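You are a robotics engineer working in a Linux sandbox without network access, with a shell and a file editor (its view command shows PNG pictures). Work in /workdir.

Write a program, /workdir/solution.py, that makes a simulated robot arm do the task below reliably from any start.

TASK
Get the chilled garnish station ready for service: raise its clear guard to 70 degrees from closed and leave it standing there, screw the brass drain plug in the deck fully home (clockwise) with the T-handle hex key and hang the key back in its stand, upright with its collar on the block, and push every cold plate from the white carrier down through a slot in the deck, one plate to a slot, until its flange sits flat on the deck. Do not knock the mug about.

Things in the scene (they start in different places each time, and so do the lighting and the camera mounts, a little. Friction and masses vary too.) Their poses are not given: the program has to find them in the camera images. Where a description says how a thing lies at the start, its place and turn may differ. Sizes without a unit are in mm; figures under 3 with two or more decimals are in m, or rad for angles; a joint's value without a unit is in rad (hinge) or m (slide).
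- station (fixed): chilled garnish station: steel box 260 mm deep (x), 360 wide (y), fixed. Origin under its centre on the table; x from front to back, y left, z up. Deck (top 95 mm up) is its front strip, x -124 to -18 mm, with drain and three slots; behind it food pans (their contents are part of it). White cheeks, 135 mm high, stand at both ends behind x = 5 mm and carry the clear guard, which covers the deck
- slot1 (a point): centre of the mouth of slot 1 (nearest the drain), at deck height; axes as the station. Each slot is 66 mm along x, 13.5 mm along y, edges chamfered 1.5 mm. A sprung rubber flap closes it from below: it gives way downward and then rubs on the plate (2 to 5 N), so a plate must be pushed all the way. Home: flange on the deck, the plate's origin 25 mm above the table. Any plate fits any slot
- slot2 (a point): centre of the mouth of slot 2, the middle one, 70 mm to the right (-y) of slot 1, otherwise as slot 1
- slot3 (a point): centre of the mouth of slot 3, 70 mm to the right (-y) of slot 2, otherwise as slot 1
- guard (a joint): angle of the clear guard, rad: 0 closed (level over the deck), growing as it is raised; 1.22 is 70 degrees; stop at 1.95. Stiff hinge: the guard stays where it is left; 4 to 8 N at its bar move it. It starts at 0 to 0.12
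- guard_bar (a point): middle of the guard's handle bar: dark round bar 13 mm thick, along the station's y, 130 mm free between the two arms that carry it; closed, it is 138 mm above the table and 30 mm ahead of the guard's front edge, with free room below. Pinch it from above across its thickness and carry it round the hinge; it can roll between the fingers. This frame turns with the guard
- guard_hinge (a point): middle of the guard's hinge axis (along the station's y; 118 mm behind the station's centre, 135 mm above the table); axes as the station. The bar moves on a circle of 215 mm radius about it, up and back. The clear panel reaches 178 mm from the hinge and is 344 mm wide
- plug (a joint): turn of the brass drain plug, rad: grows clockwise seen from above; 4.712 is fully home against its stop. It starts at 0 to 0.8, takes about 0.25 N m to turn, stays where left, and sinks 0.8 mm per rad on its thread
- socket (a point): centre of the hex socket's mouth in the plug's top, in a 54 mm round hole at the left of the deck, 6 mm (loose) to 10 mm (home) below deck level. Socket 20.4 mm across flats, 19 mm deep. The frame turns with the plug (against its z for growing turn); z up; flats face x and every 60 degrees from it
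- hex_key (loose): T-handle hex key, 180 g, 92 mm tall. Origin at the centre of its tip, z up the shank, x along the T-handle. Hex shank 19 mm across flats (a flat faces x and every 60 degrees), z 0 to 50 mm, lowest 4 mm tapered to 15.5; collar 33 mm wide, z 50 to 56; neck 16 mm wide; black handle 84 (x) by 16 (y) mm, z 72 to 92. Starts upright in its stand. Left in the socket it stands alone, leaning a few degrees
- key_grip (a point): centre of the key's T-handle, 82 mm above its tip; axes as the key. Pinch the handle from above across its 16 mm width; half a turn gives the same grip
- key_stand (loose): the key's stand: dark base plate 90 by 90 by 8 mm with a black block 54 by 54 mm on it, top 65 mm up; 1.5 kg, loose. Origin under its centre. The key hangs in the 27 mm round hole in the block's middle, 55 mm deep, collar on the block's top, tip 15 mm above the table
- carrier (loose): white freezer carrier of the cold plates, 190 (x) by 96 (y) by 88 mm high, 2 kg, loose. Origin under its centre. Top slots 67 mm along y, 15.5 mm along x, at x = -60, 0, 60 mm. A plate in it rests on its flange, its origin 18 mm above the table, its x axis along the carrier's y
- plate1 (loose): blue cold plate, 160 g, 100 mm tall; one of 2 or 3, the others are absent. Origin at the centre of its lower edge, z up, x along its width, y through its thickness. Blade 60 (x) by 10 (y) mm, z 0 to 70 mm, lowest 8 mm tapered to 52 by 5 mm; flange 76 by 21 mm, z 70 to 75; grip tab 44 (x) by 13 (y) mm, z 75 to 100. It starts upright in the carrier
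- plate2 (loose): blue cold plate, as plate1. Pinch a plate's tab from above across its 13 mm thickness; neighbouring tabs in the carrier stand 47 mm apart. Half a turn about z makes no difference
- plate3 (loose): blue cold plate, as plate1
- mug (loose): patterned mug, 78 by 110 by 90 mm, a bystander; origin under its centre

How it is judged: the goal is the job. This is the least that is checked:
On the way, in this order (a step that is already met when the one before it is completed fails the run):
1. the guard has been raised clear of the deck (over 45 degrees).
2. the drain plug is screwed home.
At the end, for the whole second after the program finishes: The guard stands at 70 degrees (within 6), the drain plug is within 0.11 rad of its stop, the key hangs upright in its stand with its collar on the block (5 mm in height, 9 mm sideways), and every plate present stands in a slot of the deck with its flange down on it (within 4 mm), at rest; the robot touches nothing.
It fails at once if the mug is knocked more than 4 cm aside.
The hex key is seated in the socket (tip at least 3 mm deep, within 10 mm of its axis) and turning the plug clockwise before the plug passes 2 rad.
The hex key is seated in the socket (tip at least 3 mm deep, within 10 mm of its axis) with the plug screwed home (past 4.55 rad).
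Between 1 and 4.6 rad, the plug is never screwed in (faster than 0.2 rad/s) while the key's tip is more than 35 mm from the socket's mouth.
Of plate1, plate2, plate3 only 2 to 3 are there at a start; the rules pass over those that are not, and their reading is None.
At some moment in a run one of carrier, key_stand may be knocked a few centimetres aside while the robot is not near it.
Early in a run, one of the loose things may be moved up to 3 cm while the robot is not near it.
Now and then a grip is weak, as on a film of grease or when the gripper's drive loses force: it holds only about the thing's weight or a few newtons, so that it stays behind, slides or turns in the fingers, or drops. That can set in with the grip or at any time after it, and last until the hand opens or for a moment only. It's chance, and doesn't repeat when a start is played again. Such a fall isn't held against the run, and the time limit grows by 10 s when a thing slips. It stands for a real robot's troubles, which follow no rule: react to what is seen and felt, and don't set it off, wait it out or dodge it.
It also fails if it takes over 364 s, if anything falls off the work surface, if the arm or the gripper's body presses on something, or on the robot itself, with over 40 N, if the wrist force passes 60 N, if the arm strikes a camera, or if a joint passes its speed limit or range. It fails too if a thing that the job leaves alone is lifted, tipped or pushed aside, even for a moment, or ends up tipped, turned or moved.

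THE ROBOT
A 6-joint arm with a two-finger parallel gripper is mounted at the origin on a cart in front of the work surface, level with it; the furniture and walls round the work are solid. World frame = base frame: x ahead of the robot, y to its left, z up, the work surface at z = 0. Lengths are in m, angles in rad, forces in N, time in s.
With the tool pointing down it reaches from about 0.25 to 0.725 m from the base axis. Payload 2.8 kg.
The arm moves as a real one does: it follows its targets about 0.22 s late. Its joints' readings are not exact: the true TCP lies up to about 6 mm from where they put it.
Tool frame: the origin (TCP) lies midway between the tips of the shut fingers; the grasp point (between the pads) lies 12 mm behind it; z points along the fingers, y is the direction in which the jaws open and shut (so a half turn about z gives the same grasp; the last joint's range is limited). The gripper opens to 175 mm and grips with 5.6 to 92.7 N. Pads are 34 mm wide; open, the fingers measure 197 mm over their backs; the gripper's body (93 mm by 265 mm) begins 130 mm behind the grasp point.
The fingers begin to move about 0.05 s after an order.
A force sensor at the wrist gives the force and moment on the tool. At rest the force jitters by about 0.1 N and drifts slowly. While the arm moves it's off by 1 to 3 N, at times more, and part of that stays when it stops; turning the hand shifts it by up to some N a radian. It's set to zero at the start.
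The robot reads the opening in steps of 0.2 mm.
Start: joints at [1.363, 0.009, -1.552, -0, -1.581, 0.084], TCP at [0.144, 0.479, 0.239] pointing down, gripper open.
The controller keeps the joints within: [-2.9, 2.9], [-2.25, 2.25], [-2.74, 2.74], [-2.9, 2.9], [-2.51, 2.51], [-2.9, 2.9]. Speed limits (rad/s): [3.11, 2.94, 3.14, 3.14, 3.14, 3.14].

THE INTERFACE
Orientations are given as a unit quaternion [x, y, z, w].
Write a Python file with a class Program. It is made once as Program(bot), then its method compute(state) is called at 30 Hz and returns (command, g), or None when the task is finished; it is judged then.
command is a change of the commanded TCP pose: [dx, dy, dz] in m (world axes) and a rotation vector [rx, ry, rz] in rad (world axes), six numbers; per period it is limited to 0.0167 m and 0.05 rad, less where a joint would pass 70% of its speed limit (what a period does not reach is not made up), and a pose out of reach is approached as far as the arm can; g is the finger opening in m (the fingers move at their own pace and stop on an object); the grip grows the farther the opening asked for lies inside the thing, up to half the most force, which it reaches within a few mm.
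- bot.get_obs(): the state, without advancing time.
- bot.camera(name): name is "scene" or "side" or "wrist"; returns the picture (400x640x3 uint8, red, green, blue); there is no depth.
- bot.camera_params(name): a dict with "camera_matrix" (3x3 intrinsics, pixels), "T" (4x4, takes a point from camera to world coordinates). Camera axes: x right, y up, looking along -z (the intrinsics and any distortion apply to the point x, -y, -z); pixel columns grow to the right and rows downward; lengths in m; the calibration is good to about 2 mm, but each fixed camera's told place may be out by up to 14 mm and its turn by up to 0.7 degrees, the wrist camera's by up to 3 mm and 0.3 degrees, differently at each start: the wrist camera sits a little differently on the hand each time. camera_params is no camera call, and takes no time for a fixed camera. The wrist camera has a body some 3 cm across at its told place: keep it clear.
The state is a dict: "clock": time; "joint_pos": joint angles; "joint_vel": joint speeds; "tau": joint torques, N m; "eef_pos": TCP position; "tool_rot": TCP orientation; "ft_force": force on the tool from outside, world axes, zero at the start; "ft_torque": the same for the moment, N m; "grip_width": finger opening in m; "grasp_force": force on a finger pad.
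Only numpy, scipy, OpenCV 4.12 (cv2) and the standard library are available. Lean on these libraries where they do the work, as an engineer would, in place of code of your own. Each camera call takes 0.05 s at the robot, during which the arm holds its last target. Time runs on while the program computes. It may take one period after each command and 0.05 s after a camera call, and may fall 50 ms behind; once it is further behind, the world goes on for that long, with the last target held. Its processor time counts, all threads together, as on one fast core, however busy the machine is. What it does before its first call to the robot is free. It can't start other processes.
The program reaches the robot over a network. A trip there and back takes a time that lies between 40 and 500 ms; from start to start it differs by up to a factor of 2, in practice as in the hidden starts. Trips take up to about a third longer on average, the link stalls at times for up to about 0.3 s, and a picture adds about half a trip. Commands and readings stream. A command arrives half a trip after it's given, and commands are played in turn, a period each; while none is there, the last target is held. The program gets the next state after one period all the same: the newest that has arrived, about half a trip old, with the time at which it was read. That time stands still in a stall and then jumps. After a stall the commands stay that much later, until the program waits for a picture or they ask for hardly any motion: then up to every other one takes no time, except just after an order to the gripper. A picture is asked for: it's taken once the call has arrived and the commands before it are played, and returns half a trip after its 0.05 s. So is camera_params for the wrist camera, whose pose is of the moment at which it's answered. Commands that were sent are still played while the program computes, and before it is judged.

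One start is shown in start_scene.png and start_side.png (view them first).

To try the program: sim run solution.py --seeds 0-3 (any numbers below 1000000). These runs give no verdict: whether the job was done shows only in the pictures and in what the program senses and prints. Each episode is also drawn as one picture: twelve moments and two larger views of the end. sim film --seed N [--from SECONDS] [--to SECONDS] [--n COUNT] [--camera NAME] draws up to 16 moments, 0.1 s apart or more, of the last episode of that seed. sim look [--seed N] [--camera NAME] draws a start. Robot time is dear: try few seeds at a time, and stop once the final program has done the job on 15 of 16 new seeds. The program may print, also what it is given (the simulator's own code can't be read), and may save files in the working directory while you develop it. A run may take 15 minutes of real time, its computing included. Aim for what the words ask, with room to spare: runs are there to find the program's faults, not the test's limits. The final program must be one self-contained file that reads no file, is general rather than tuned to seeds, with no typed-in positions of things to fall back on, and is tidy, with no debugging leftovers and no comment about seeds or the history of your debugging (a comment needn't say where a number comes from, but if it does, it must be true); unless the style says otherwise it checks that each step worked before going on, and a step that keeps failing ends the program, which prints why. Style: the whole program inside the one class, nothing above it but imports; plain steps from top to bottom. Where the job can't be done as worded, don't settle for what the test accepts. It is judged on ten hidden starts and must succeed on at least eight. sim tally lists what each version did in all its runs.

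View /workdir/start_scene.png

View /workdir/start_side.png

```bash
cd /workdir; ls -la; sim --help; for c in run film look tally; do sim $c --help; done; nproc; python3 -V
```

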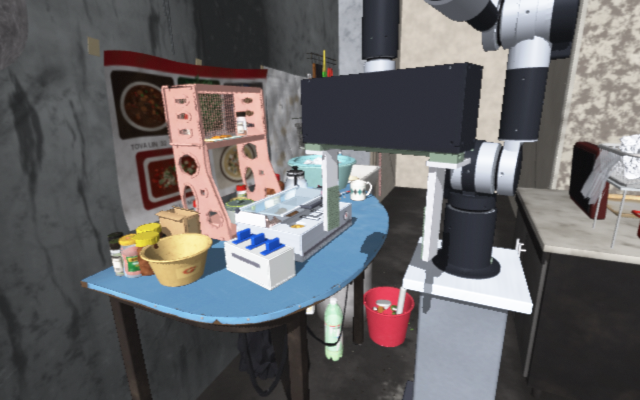

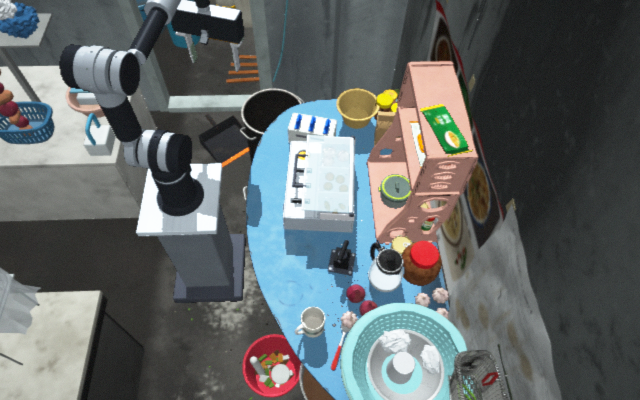

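```text
total 756
drwxr-xr-x  3 agent agent   4096 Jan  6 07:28 .
drwxr-xr-x 23 root  root    4096 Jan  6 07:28 ..
drwxr-xr-x  2 agent agent   4096 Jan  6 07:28 pics
-rw-r--r--  1 agent agent 333426 Jan  1  1970 start_scene.png
-rw-r--r--  1 agent agent 424121 Jan  1  1970 start_side.png
usage: sim [-h] {run,look,film,tally} ...

positional arguments:
  {run,look,film,tally}

options:
  -h, --help            show this help message and exit
usage: sim run [-h] [--seeds SEEDS] [--film] program

positional arguments:
  program

options:
  -h, --help     show this help message and exit
  --seeds SEEDS
  --film
usage: sim film [-h] [--seed SEED] [--from START] [--to STOP] [--n N]
                [--camera CAMERA]

options:
  -h, --help       show this help message and exit
  --seed SEED
  --from START
  --to STOP
  --n N
  --camera CAMERA
usage: sim look [-h] [--seed SEED] [--camera CAMERA]

options:
  -h, --help       show this help message and exit
  --seed SEED
  --camera CAMERA
usage: sim tally [-h] [program]

positional arguments:
  program

options:
  -h, --help  show this help message and exit
4
Python 3.13.15
```

```bash
cd /workdir; for s in 0 1 2 3 4 5; do for c in scene side wrist; do sim look --seed $s --camera $c; done; done; ls -la pics; python3 -c "import cv2,scipy,numpy;print(cv2.__version__,scipy.__version__,numpy.__version__)"; pip list 2>/dev/null
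```

```text
picture: /workdir/pics/look_1.png
picture: /workdir/pics/look_2.png
picture: /workdir/pics/look_3.png
picture: /workdir/pics/look_4.png
picture: /workdir/pics/look_5.png
picture: /workdir/pics/look_6.png
picture: /workdir/pics/look_7.png
picture: /workdir/pics/look_8.png
picture: /workdir/pics/look_9.png
picture: /workdir/pics/look_10.png
picture: /workdir/pics/look_11.png
picture: /workdir/pics/look_12.png
picture: /workdir/pics/look_13.png
picture: /workdir/pics/look_14.png
picture: /workdir/pics/look_15.png
picture: /workdir/pics/look_16.png
picture: /workdir/pics/look_17.png
picture: /workdir/pics/look_18.png
total 6056
drwxr-xr-x 2 agent agent   4096 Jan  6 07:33 .
drwxr-xr-x 3 agent agent   4096 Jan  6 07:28 ..
-rw-r--r-- 1 agent agent 321564 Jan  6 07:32 look_1.png
-rw-r--r-- 1 agent agent 327117 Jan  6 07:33 look_10.png
-rw-r--r-- 1 agent agent 425353 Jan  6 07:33 look_11.png
-rw-r--r-- 1 agent agent 276396 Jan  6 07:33 look_12.png
-rw-r--r-- 1 agent agent 323342 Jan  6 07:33 look_13.png
-rw-r--r-- 1 agent agent 418271 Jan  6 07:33 look_14.png
-rw-r--r-- 1 agent agent 268376 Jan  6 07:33 look_15.png
-rw-r--r-- 1 agent agent 323730 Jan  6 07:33 look_16.png
-rw-r--r-- 1 agent agent 427829 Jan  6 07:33 look_17.png
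-rw-r--r-- 1 agent agent 272047 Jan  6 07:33 look_18.png
-rw-r--r-- 1 agent agent 423581 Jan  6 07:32 look_2.png
-rw-r--r-- 1 agent agent 281643 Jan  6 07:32 look_3.png
-rw-r--r-- 1 agent agent 325939 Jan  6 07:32 look_4.png
-rw-r--r-- 1 agent agent 426990 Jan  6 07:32 look_5.png
-rw-r--r-- 1 agent agent 269613 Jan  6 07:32 look_6.png
-rw-r--r-- 1 agent agent 332501 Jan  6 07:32 look_7.png
-rw-r--r-- 1 agent agent 429212 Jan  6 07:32 look_8.png
-rw-r--r-- 1 agent agent 282692 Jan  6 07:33 look_9.png
4.12.0 1.16.1 2.3.5
```

```bash
cd /workdir; cat > mont.py <<'E'
import cv2,sys,numpy as np
out,cols=sys.argv[1],int(sys.argv[2])
ims=[cv2.imread(f) for f in sys.argv[3:]]
while len(ims)%cols: ims.append(ims[0]*0)
cv2.imwrite(out,np.vstack([np.hstack(ims[i:i+cols]) for i in range(0,len(ims),cols)]))
E
python3 mont.py m1.png 3 pics/look_{1..9}.png; python3 mont.py m2.png 3 pics/look_{10..18}.png
```

View /workdir/m1.png

View /workdir/m2.png

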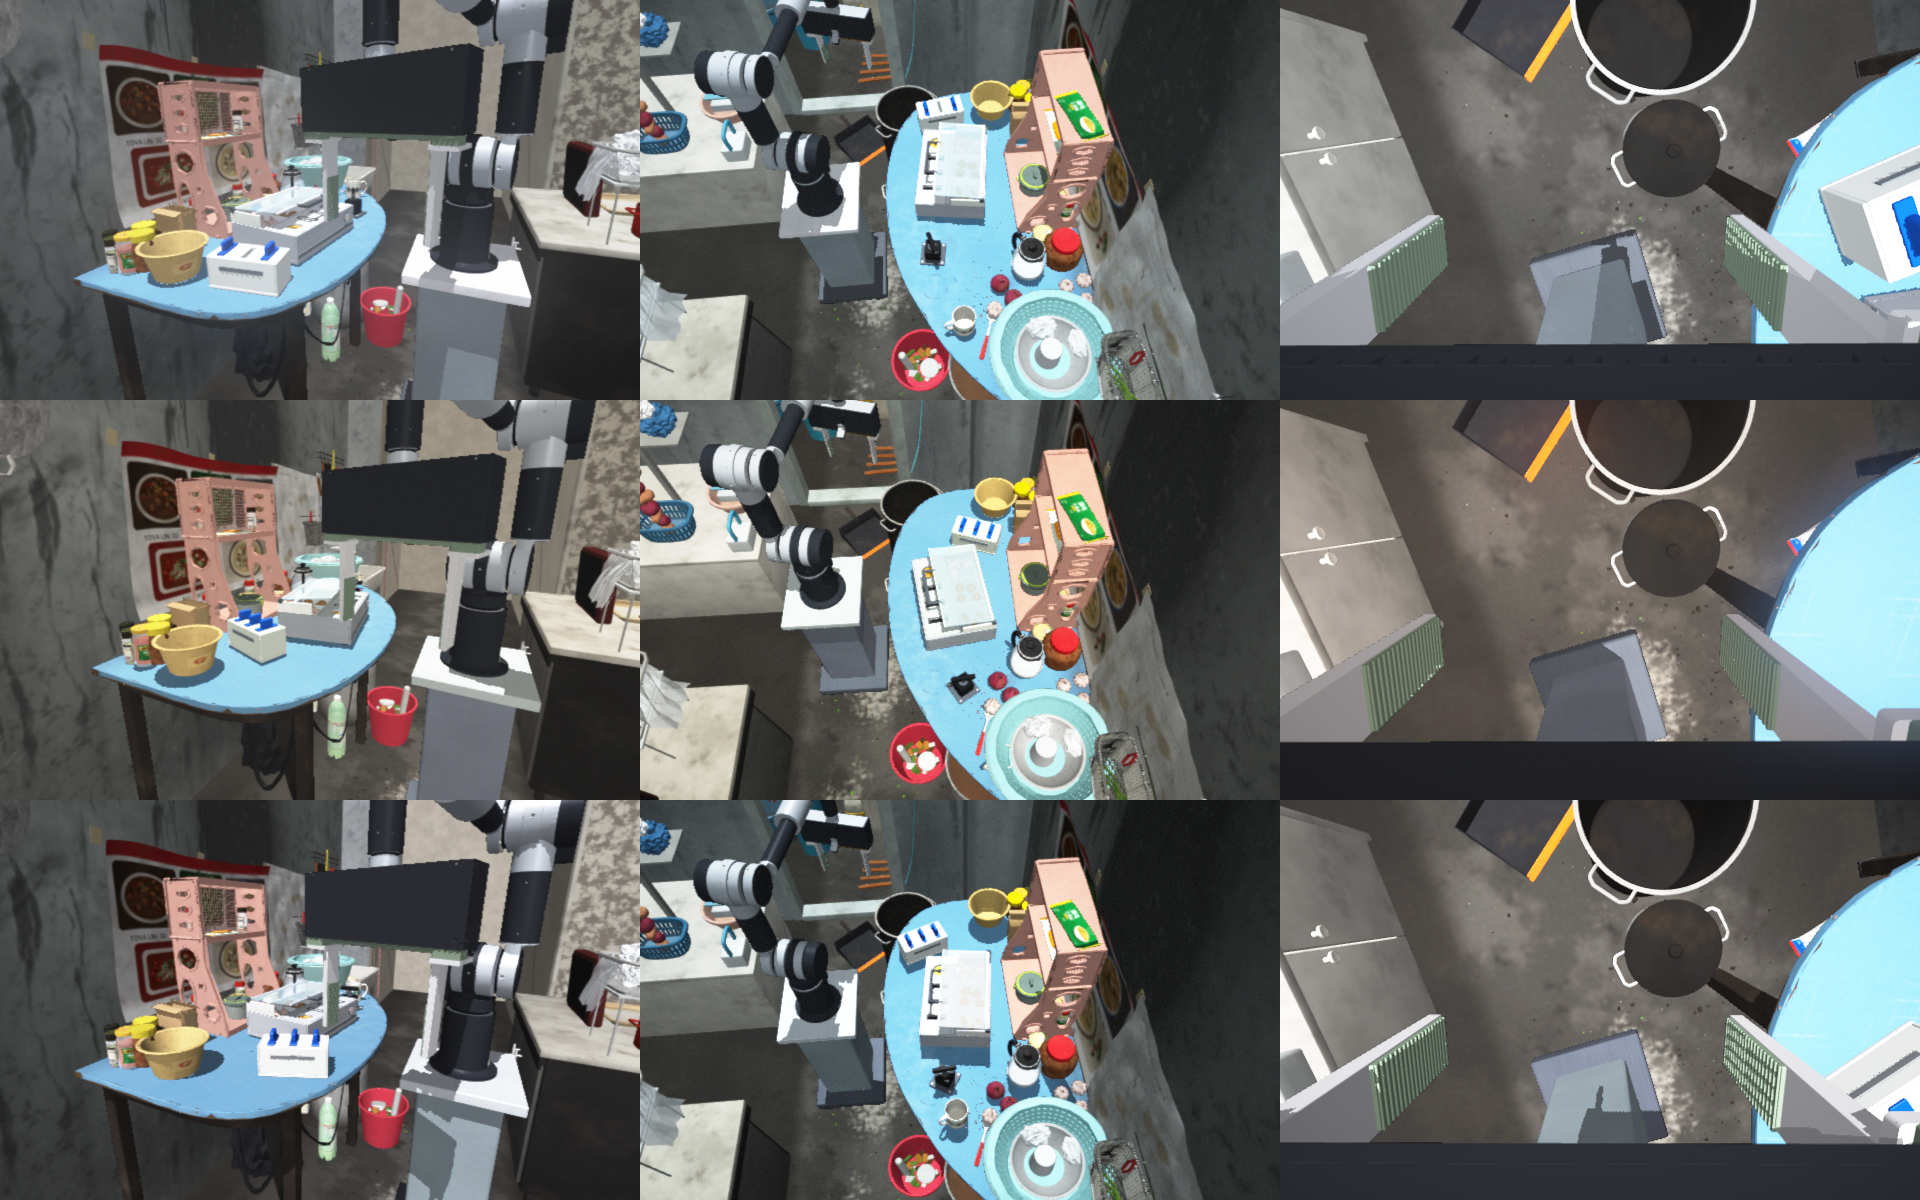

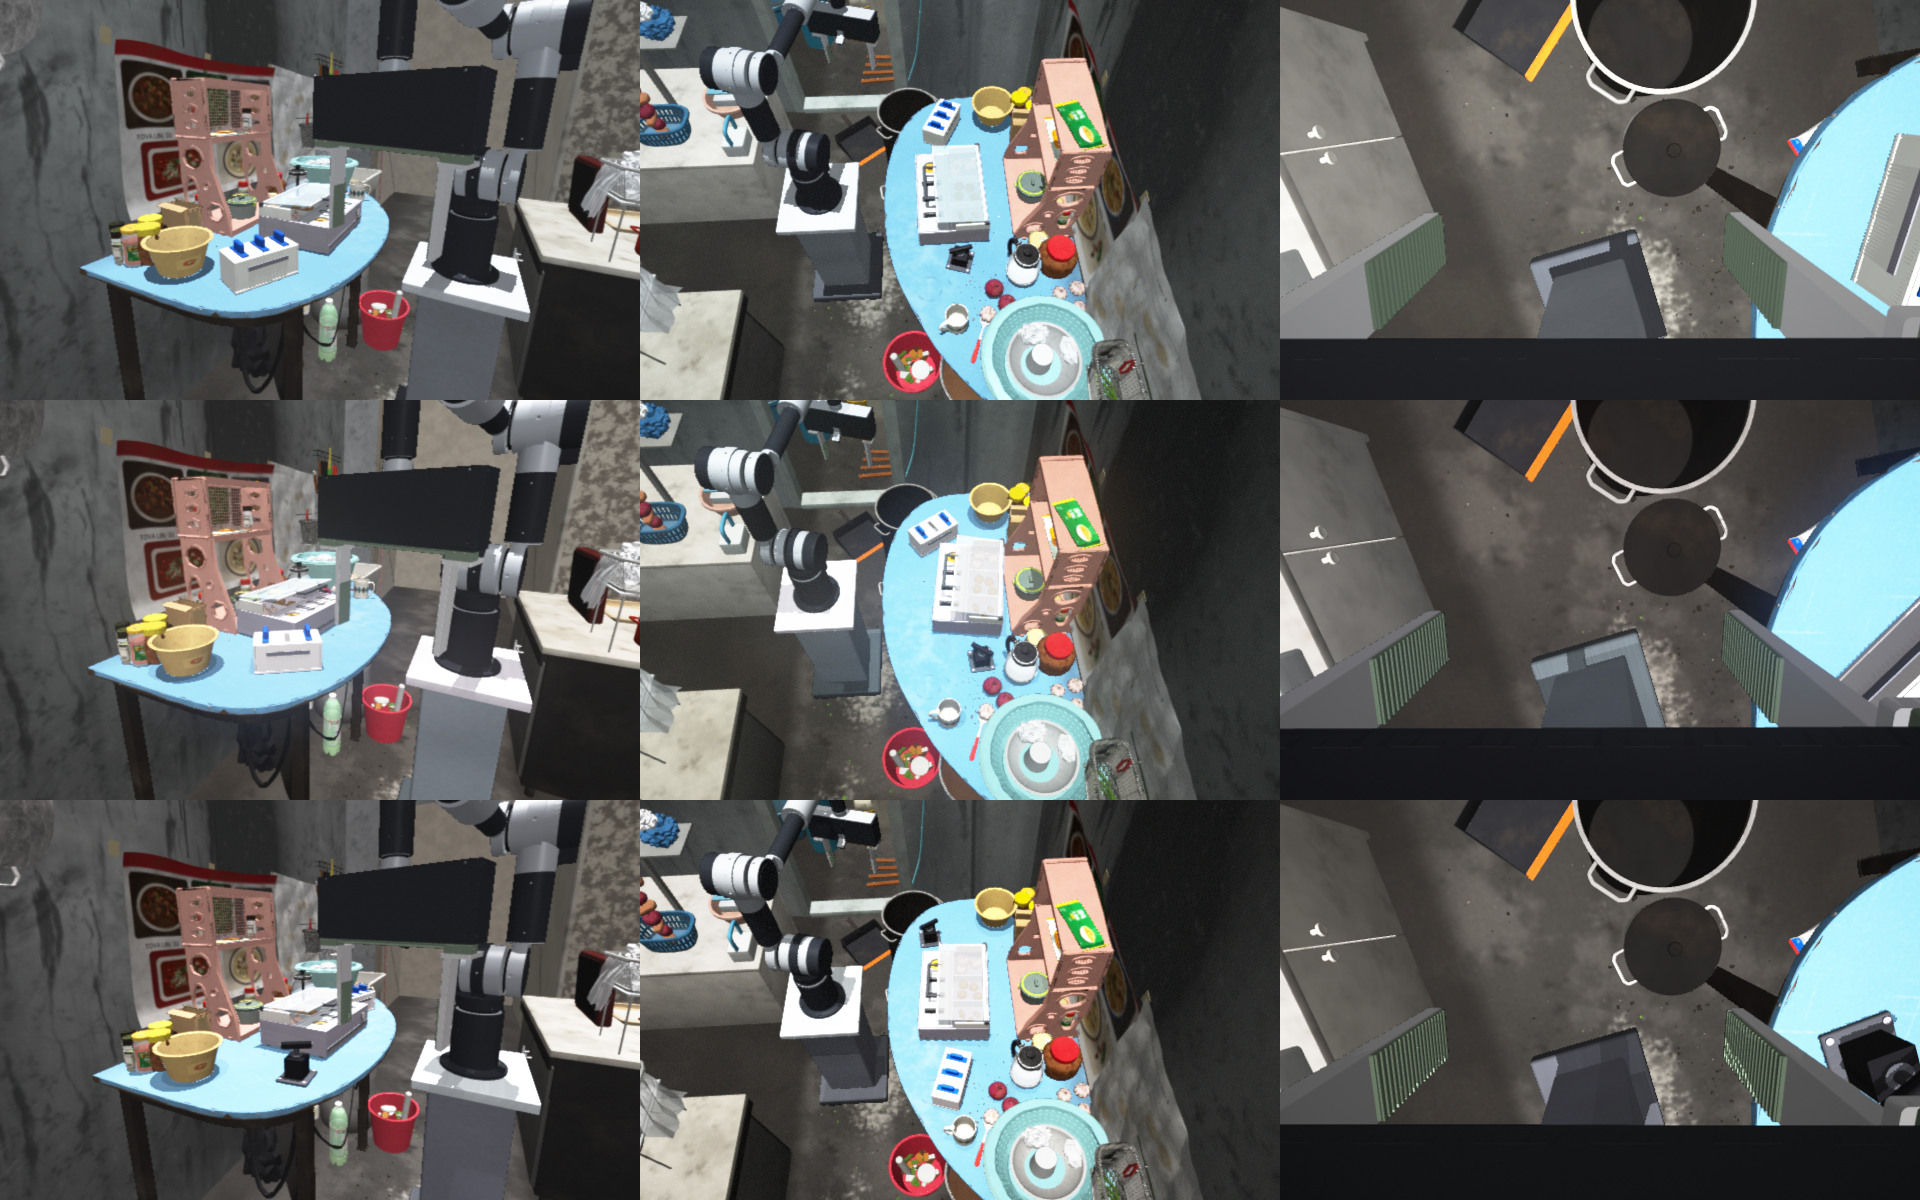

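```bash
cd /workdir; mkdir -p d; cat > probe1.py <<'E'
import numpy as np, cv2, pickle, time
from scipy.spatial.transform import Rotation as Rot
np.set_printoptions(precision=4,suppress=True,linewidth=160)
class Program:
    def __init__(s,bot):
        s.bot=bot; s.gen=s.run(); s.log=[]; s.shots=[]
    def compute(s,st):
        s.st=st; s.log.append(dict(st,cp=getattr(s,'p',None)))
        return next(s.gen,None)
    def move(s,p,R,v=0.25,w=1.0):
        d=np.array(p)-s.p; r=(R*s.R.inv()).as_rotvec()
        n=int(max(np.linalg.norm(d)/v,np.linalg.norm(r)/w)*30*1.5)+3
        u=(1-np.cos(np.linspace(0,np.pi,n+1)))/2
        for k in np.diff(u):
            s.p=s.p+d*k
            yield np.r_[d*k,r*k],s.g
        s.R=R
    def wait(s,t):
        for i in range(int(t*30)): yield np.zeros(6),s.g
    def shot(s,n):
        t=s.bot.get_obs()['clock']
        im=s.bot.camera(n); t1=s.bot.get_obs()['clock']; c=s.bot.camera_params(n); o=s.bot.get_obs()
        s.shots.append((n,im,c,o)); print(n,t,t1,o['clock'],o['eef_pos'],s.p,o['joint_pos'])
        return c
    def run(s):
        st=s.st; print(st)
        s.p=np.array(st['eef_pos']); s.R=Rot.from_quat(st['tool_rot']); s.g=0.175
        print(s.R.as_matrix())
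        for n in('scene','side','wrist'): c=s.shot(n); print(c)
        T=np.eye(4);T[:3,:3]=s.R.as_matrix();T[:3,3]=s.p
        print(np.linalg.inv(T)@c['T'])
        R0=s.R
        yield from s.move([0.144,0.479,0.32],R0)
        for p,yaw in (([0.35,0.3,0.32],0),([0.4,0.25,0.32],-1.279),([0.4,0,0.32],-1.279),([0.4,-0.25,0.32],-1.279),([0.35,0,0.25],-1.279),([0.4,0,0.3],0.29)):
            yield from s.move(p,Rot.from_rotvec([0,0,yaw])*R0)
            yield from s.wait(1)
            s.shot('wrist'); s.shot('side'); s.shot('scene')
        pickle.dump((s.log,s.shots),open('d/p1.pkl','wb'))
E
time sim run probe1.py --seeds 0
```

```text
seed 0: ran (28.8 s)
  peaks (forces smoothed over 0.04 s; joint_speed as a share of its limit): {'wrist_N': 1.52, 'joint_speed': 0.32}
  printed:
    {'clock': 0.0, 'joint_pos': array([ 1.3626,  0.0089, -1.5523,  0.0001, -1.5809,  0.0836]), 'joint_vel': array([ 0.0019, -0.0011, -0.0031, -0.0018, -0.0034, -0.0002]), 'tau': array([  0.0028, -33.4626,  31.4515,  -1.1968,   0.0275,   0.0014]), 'eef_pos': array([0.1438, 0.4788, 0.2382]), 'tool_rot': array([ 0.8024,  0.5968, -0.0002,  0.0001]), 'ft_force': array([0., 0., 0.]), 'ft_torque': array([-0.    , -0.0007,  0.0004]), 'grasp_force': 0.0, 'grip_width': 0.17496}
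    [[ 0.2877  0.9577 -0.0002]
     [ 0.9577 -0.2877 -0.0005]
     [-0.0006 -0.0001 -1.    ]]
    scene 0.0 0.2583 0.2583 [0.1438 0.4788 0.2383] [0.1438 0.4788 0.2382] [ 1.3626  0.0089 -1.5522  0.0001 -1.5809  0.0836]
    {'camera_matrix': array([[324.7779,   0.    , 315.1305],
           [  0.    , 324.7779, 194.377 ],
           [  0.    ,   0.    ,   1.    ]]), 'T': array([[-0.9137,  0.0862, -0.3971,  0.0212],
           [-0.4057, -0.2493,  0.8794,  0.9695],
           [-0.0232,  0.9646,  0.2628,  0.4428],
           [ 0.    ,  0.    ,  0.    ,  1.    ]])}
    side 0.2583 0.6667 0.6667 [0.1438 0.4788 0.2383] [0.1438 0.4788 0.2382] [ 1.3626  0.0089 -1.5522  0.0001 -1.5809  0.0836]
    {'camera_matrix': array([[480.0087,   0.    , 319.722 ],
           [  0.    , 480.0087, 199.5957],
           [  0.    ,   0.    ,   1.    ]]), 'T': array([[ 0.9959,  0.0854, -0.0301,  0.4813],
           [-0.0883,  0.8436, -0.5296, -1.0645],
           [-0.0198,  0.5301,  0.8477,  1.6059],
           [ 0.    ,  0.    ,  0.    ,  1.    ]])}
    wrist 0.6667 1.0083 1.2667 [0.1438 0.4788 0.2383] [0.1438 0.4788 0.2382] [ 1.3626  0.0089 -1.5522  0.0001 -1.5809  0.0836]
    {'camera_matrix': array([[402.8757,   0.    , 322.7773],
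           [  0.    , 402.8757, 197.7803],
           [  0.    ,   0.    ,   1.    ]]), 'T': array([[ 0.9579,  0.2794,  0.0662,  0.1795],
           [-0.2871,  0.9325,  0.219 ,  0.5523],
           [-0.0005, -0.2288,  0.9735,  0.4808],
           [ 0.    ,  0.    ,  0.    ,  1.    ]])}
    [[ 0.0006  0.9736  0.2283  0.0805]
     [ 1.     -0.0007  0.0003  0.013 ]
     [ 0.0005  0.2283 -0.9736 -0.2426]
     [ 0.      0.      0.      1.    ]]
    wrist 4.5583 4.9 5.15 [0.3498 0.2999 0.3203] [0.35 0.3  0.32] [ 0.7994 -0.0805 -1.4729  0.0001 -1.75   -0.4797]
    side 5.15 5.575 5.575 [0.35   0.3001 0.3203] [0.35 0.3  0.32] [ 0.7994 -0.0805 -1.4729  0.0001 -1.7493 -0.4797]
    scene 5.575 5.9167 5.9167 [0.35   0.3001 0.3203] [0.35 0.3  0.32] [ 0.7994 -0.0805 -1.4729  0.0001 -1.7492 -0.4797]
    wrist 8.9167 9.3083 9.6 [0.4    0.2501 0.3203] [0.4  0.25 0.32] [ 0.6473 -0.0502 -1.444   0.0001 -1.7478  0.6473]
    side 9.6 9.9417 9.9417 [0.4    0.2501 0.3203] [0.4  0.25 0.32] [ 0.6473 -0.0502 -1.444   0.0001 -1.7478  0.6473]
    scene 9.9417 10.2917 10.2917 [0.4    0.2501 0.3203] [0.4  0.25 0.32] [ 0.6473 -0.0502 -1.444   0.0001 -1.7478  0.6473]
    wrist 12.8917 13.3083 13.5667 [ 0.4001 -0.      0.3204] [ 0.4  -0.    0.32] [ 0.1047 -0.2525 -1.624  -0.0002 -1.7697  0.1047]
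    side 13.5667 13.9833 13.9833 [ 0.4001 -0.      0.3204] [ 0.4  -0.    0.32] [ 0.1047 -0.2524 -1.624  -0.0002 -1.7697  0.1047]
    scene 13.9833 14.3583 14.3583 [ 0.4001 -0.      0.3204] [ 0.4  -0.    0.32] [ 0.1047 -0.2524 -1.624  -0.0002 -1.7697  0.1047]
    wrist 16.9167 17.3167 17.525 [ 0.4    -0.25    0.3203] [ 0.4  -0.25  0.32] [-0.4698 -0.0504 -1.4442 -0.0002 -1.7478 -0.4698]
    side 17.525 17.9333 17.9333 [ 0.4001 -0.2499  0.3203] [ 0.4  -0.25  0.32] [-0.4698 -0.0504 -1.4442  0.     -1.7478 -0.4698]
    scene 17.9333 18.3417 18.3417 [ 0.4001 -0.2499  0.3203] [ 0.4  -0.25  0.32] [-0.4698 -0.0504 -1.4442  0.0001 -1.7478 -0.4698]
    wrist 21.0 21.4 21.6 [0.35   0.0001 0.2503] [0.35 0.   0.25] [ 0.1198 -0.4265 -1.8998  0.0001 -1.6683  0.1198]
    side 21.6 21.9667 21.9667 [0.35   0.0001 0.2503] [0.35 0.   0.25] [ 0.1198 -0.4265 -1.8998  0.0001 -1.6683  0.1198]
    scene 21.9667 22.4333 22.4333 [0.3501 0.0001 0.2503] [0.35 0.   0.25] [ 0.1198 -0.4265 -1.8998  0.0001 -1.6683  0.1198]
    wrist 25.7833 26.3667 26.575 [0.4001 0.0001 0.3003] [0.4 0.  0.3] [ 0.1047 -0.2623 -1.6734  0.0001 -1.7305 -1.4643]
    side 26.575 26.9167 26.9167 [0.4001 0.0001 0.3003] [0.4 0.  0.3] [ 0.1047 -0.2623 -1.6734  0.0001 -1.7305 -1.4643]
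    scene 26.9167 27.4083 27.4083 [0.4001 0.0001 0.3003] [0.4 0.  0.3] [ 0.1047 -0.2623 -1.6734  0.0001 -1.7305 -1.4643]
seed 0 drawn, picture: /workdir/pics/film_1_0.png
1 run

real	1m30.820s
user	0m0.045s
sys	0m0.032s
```

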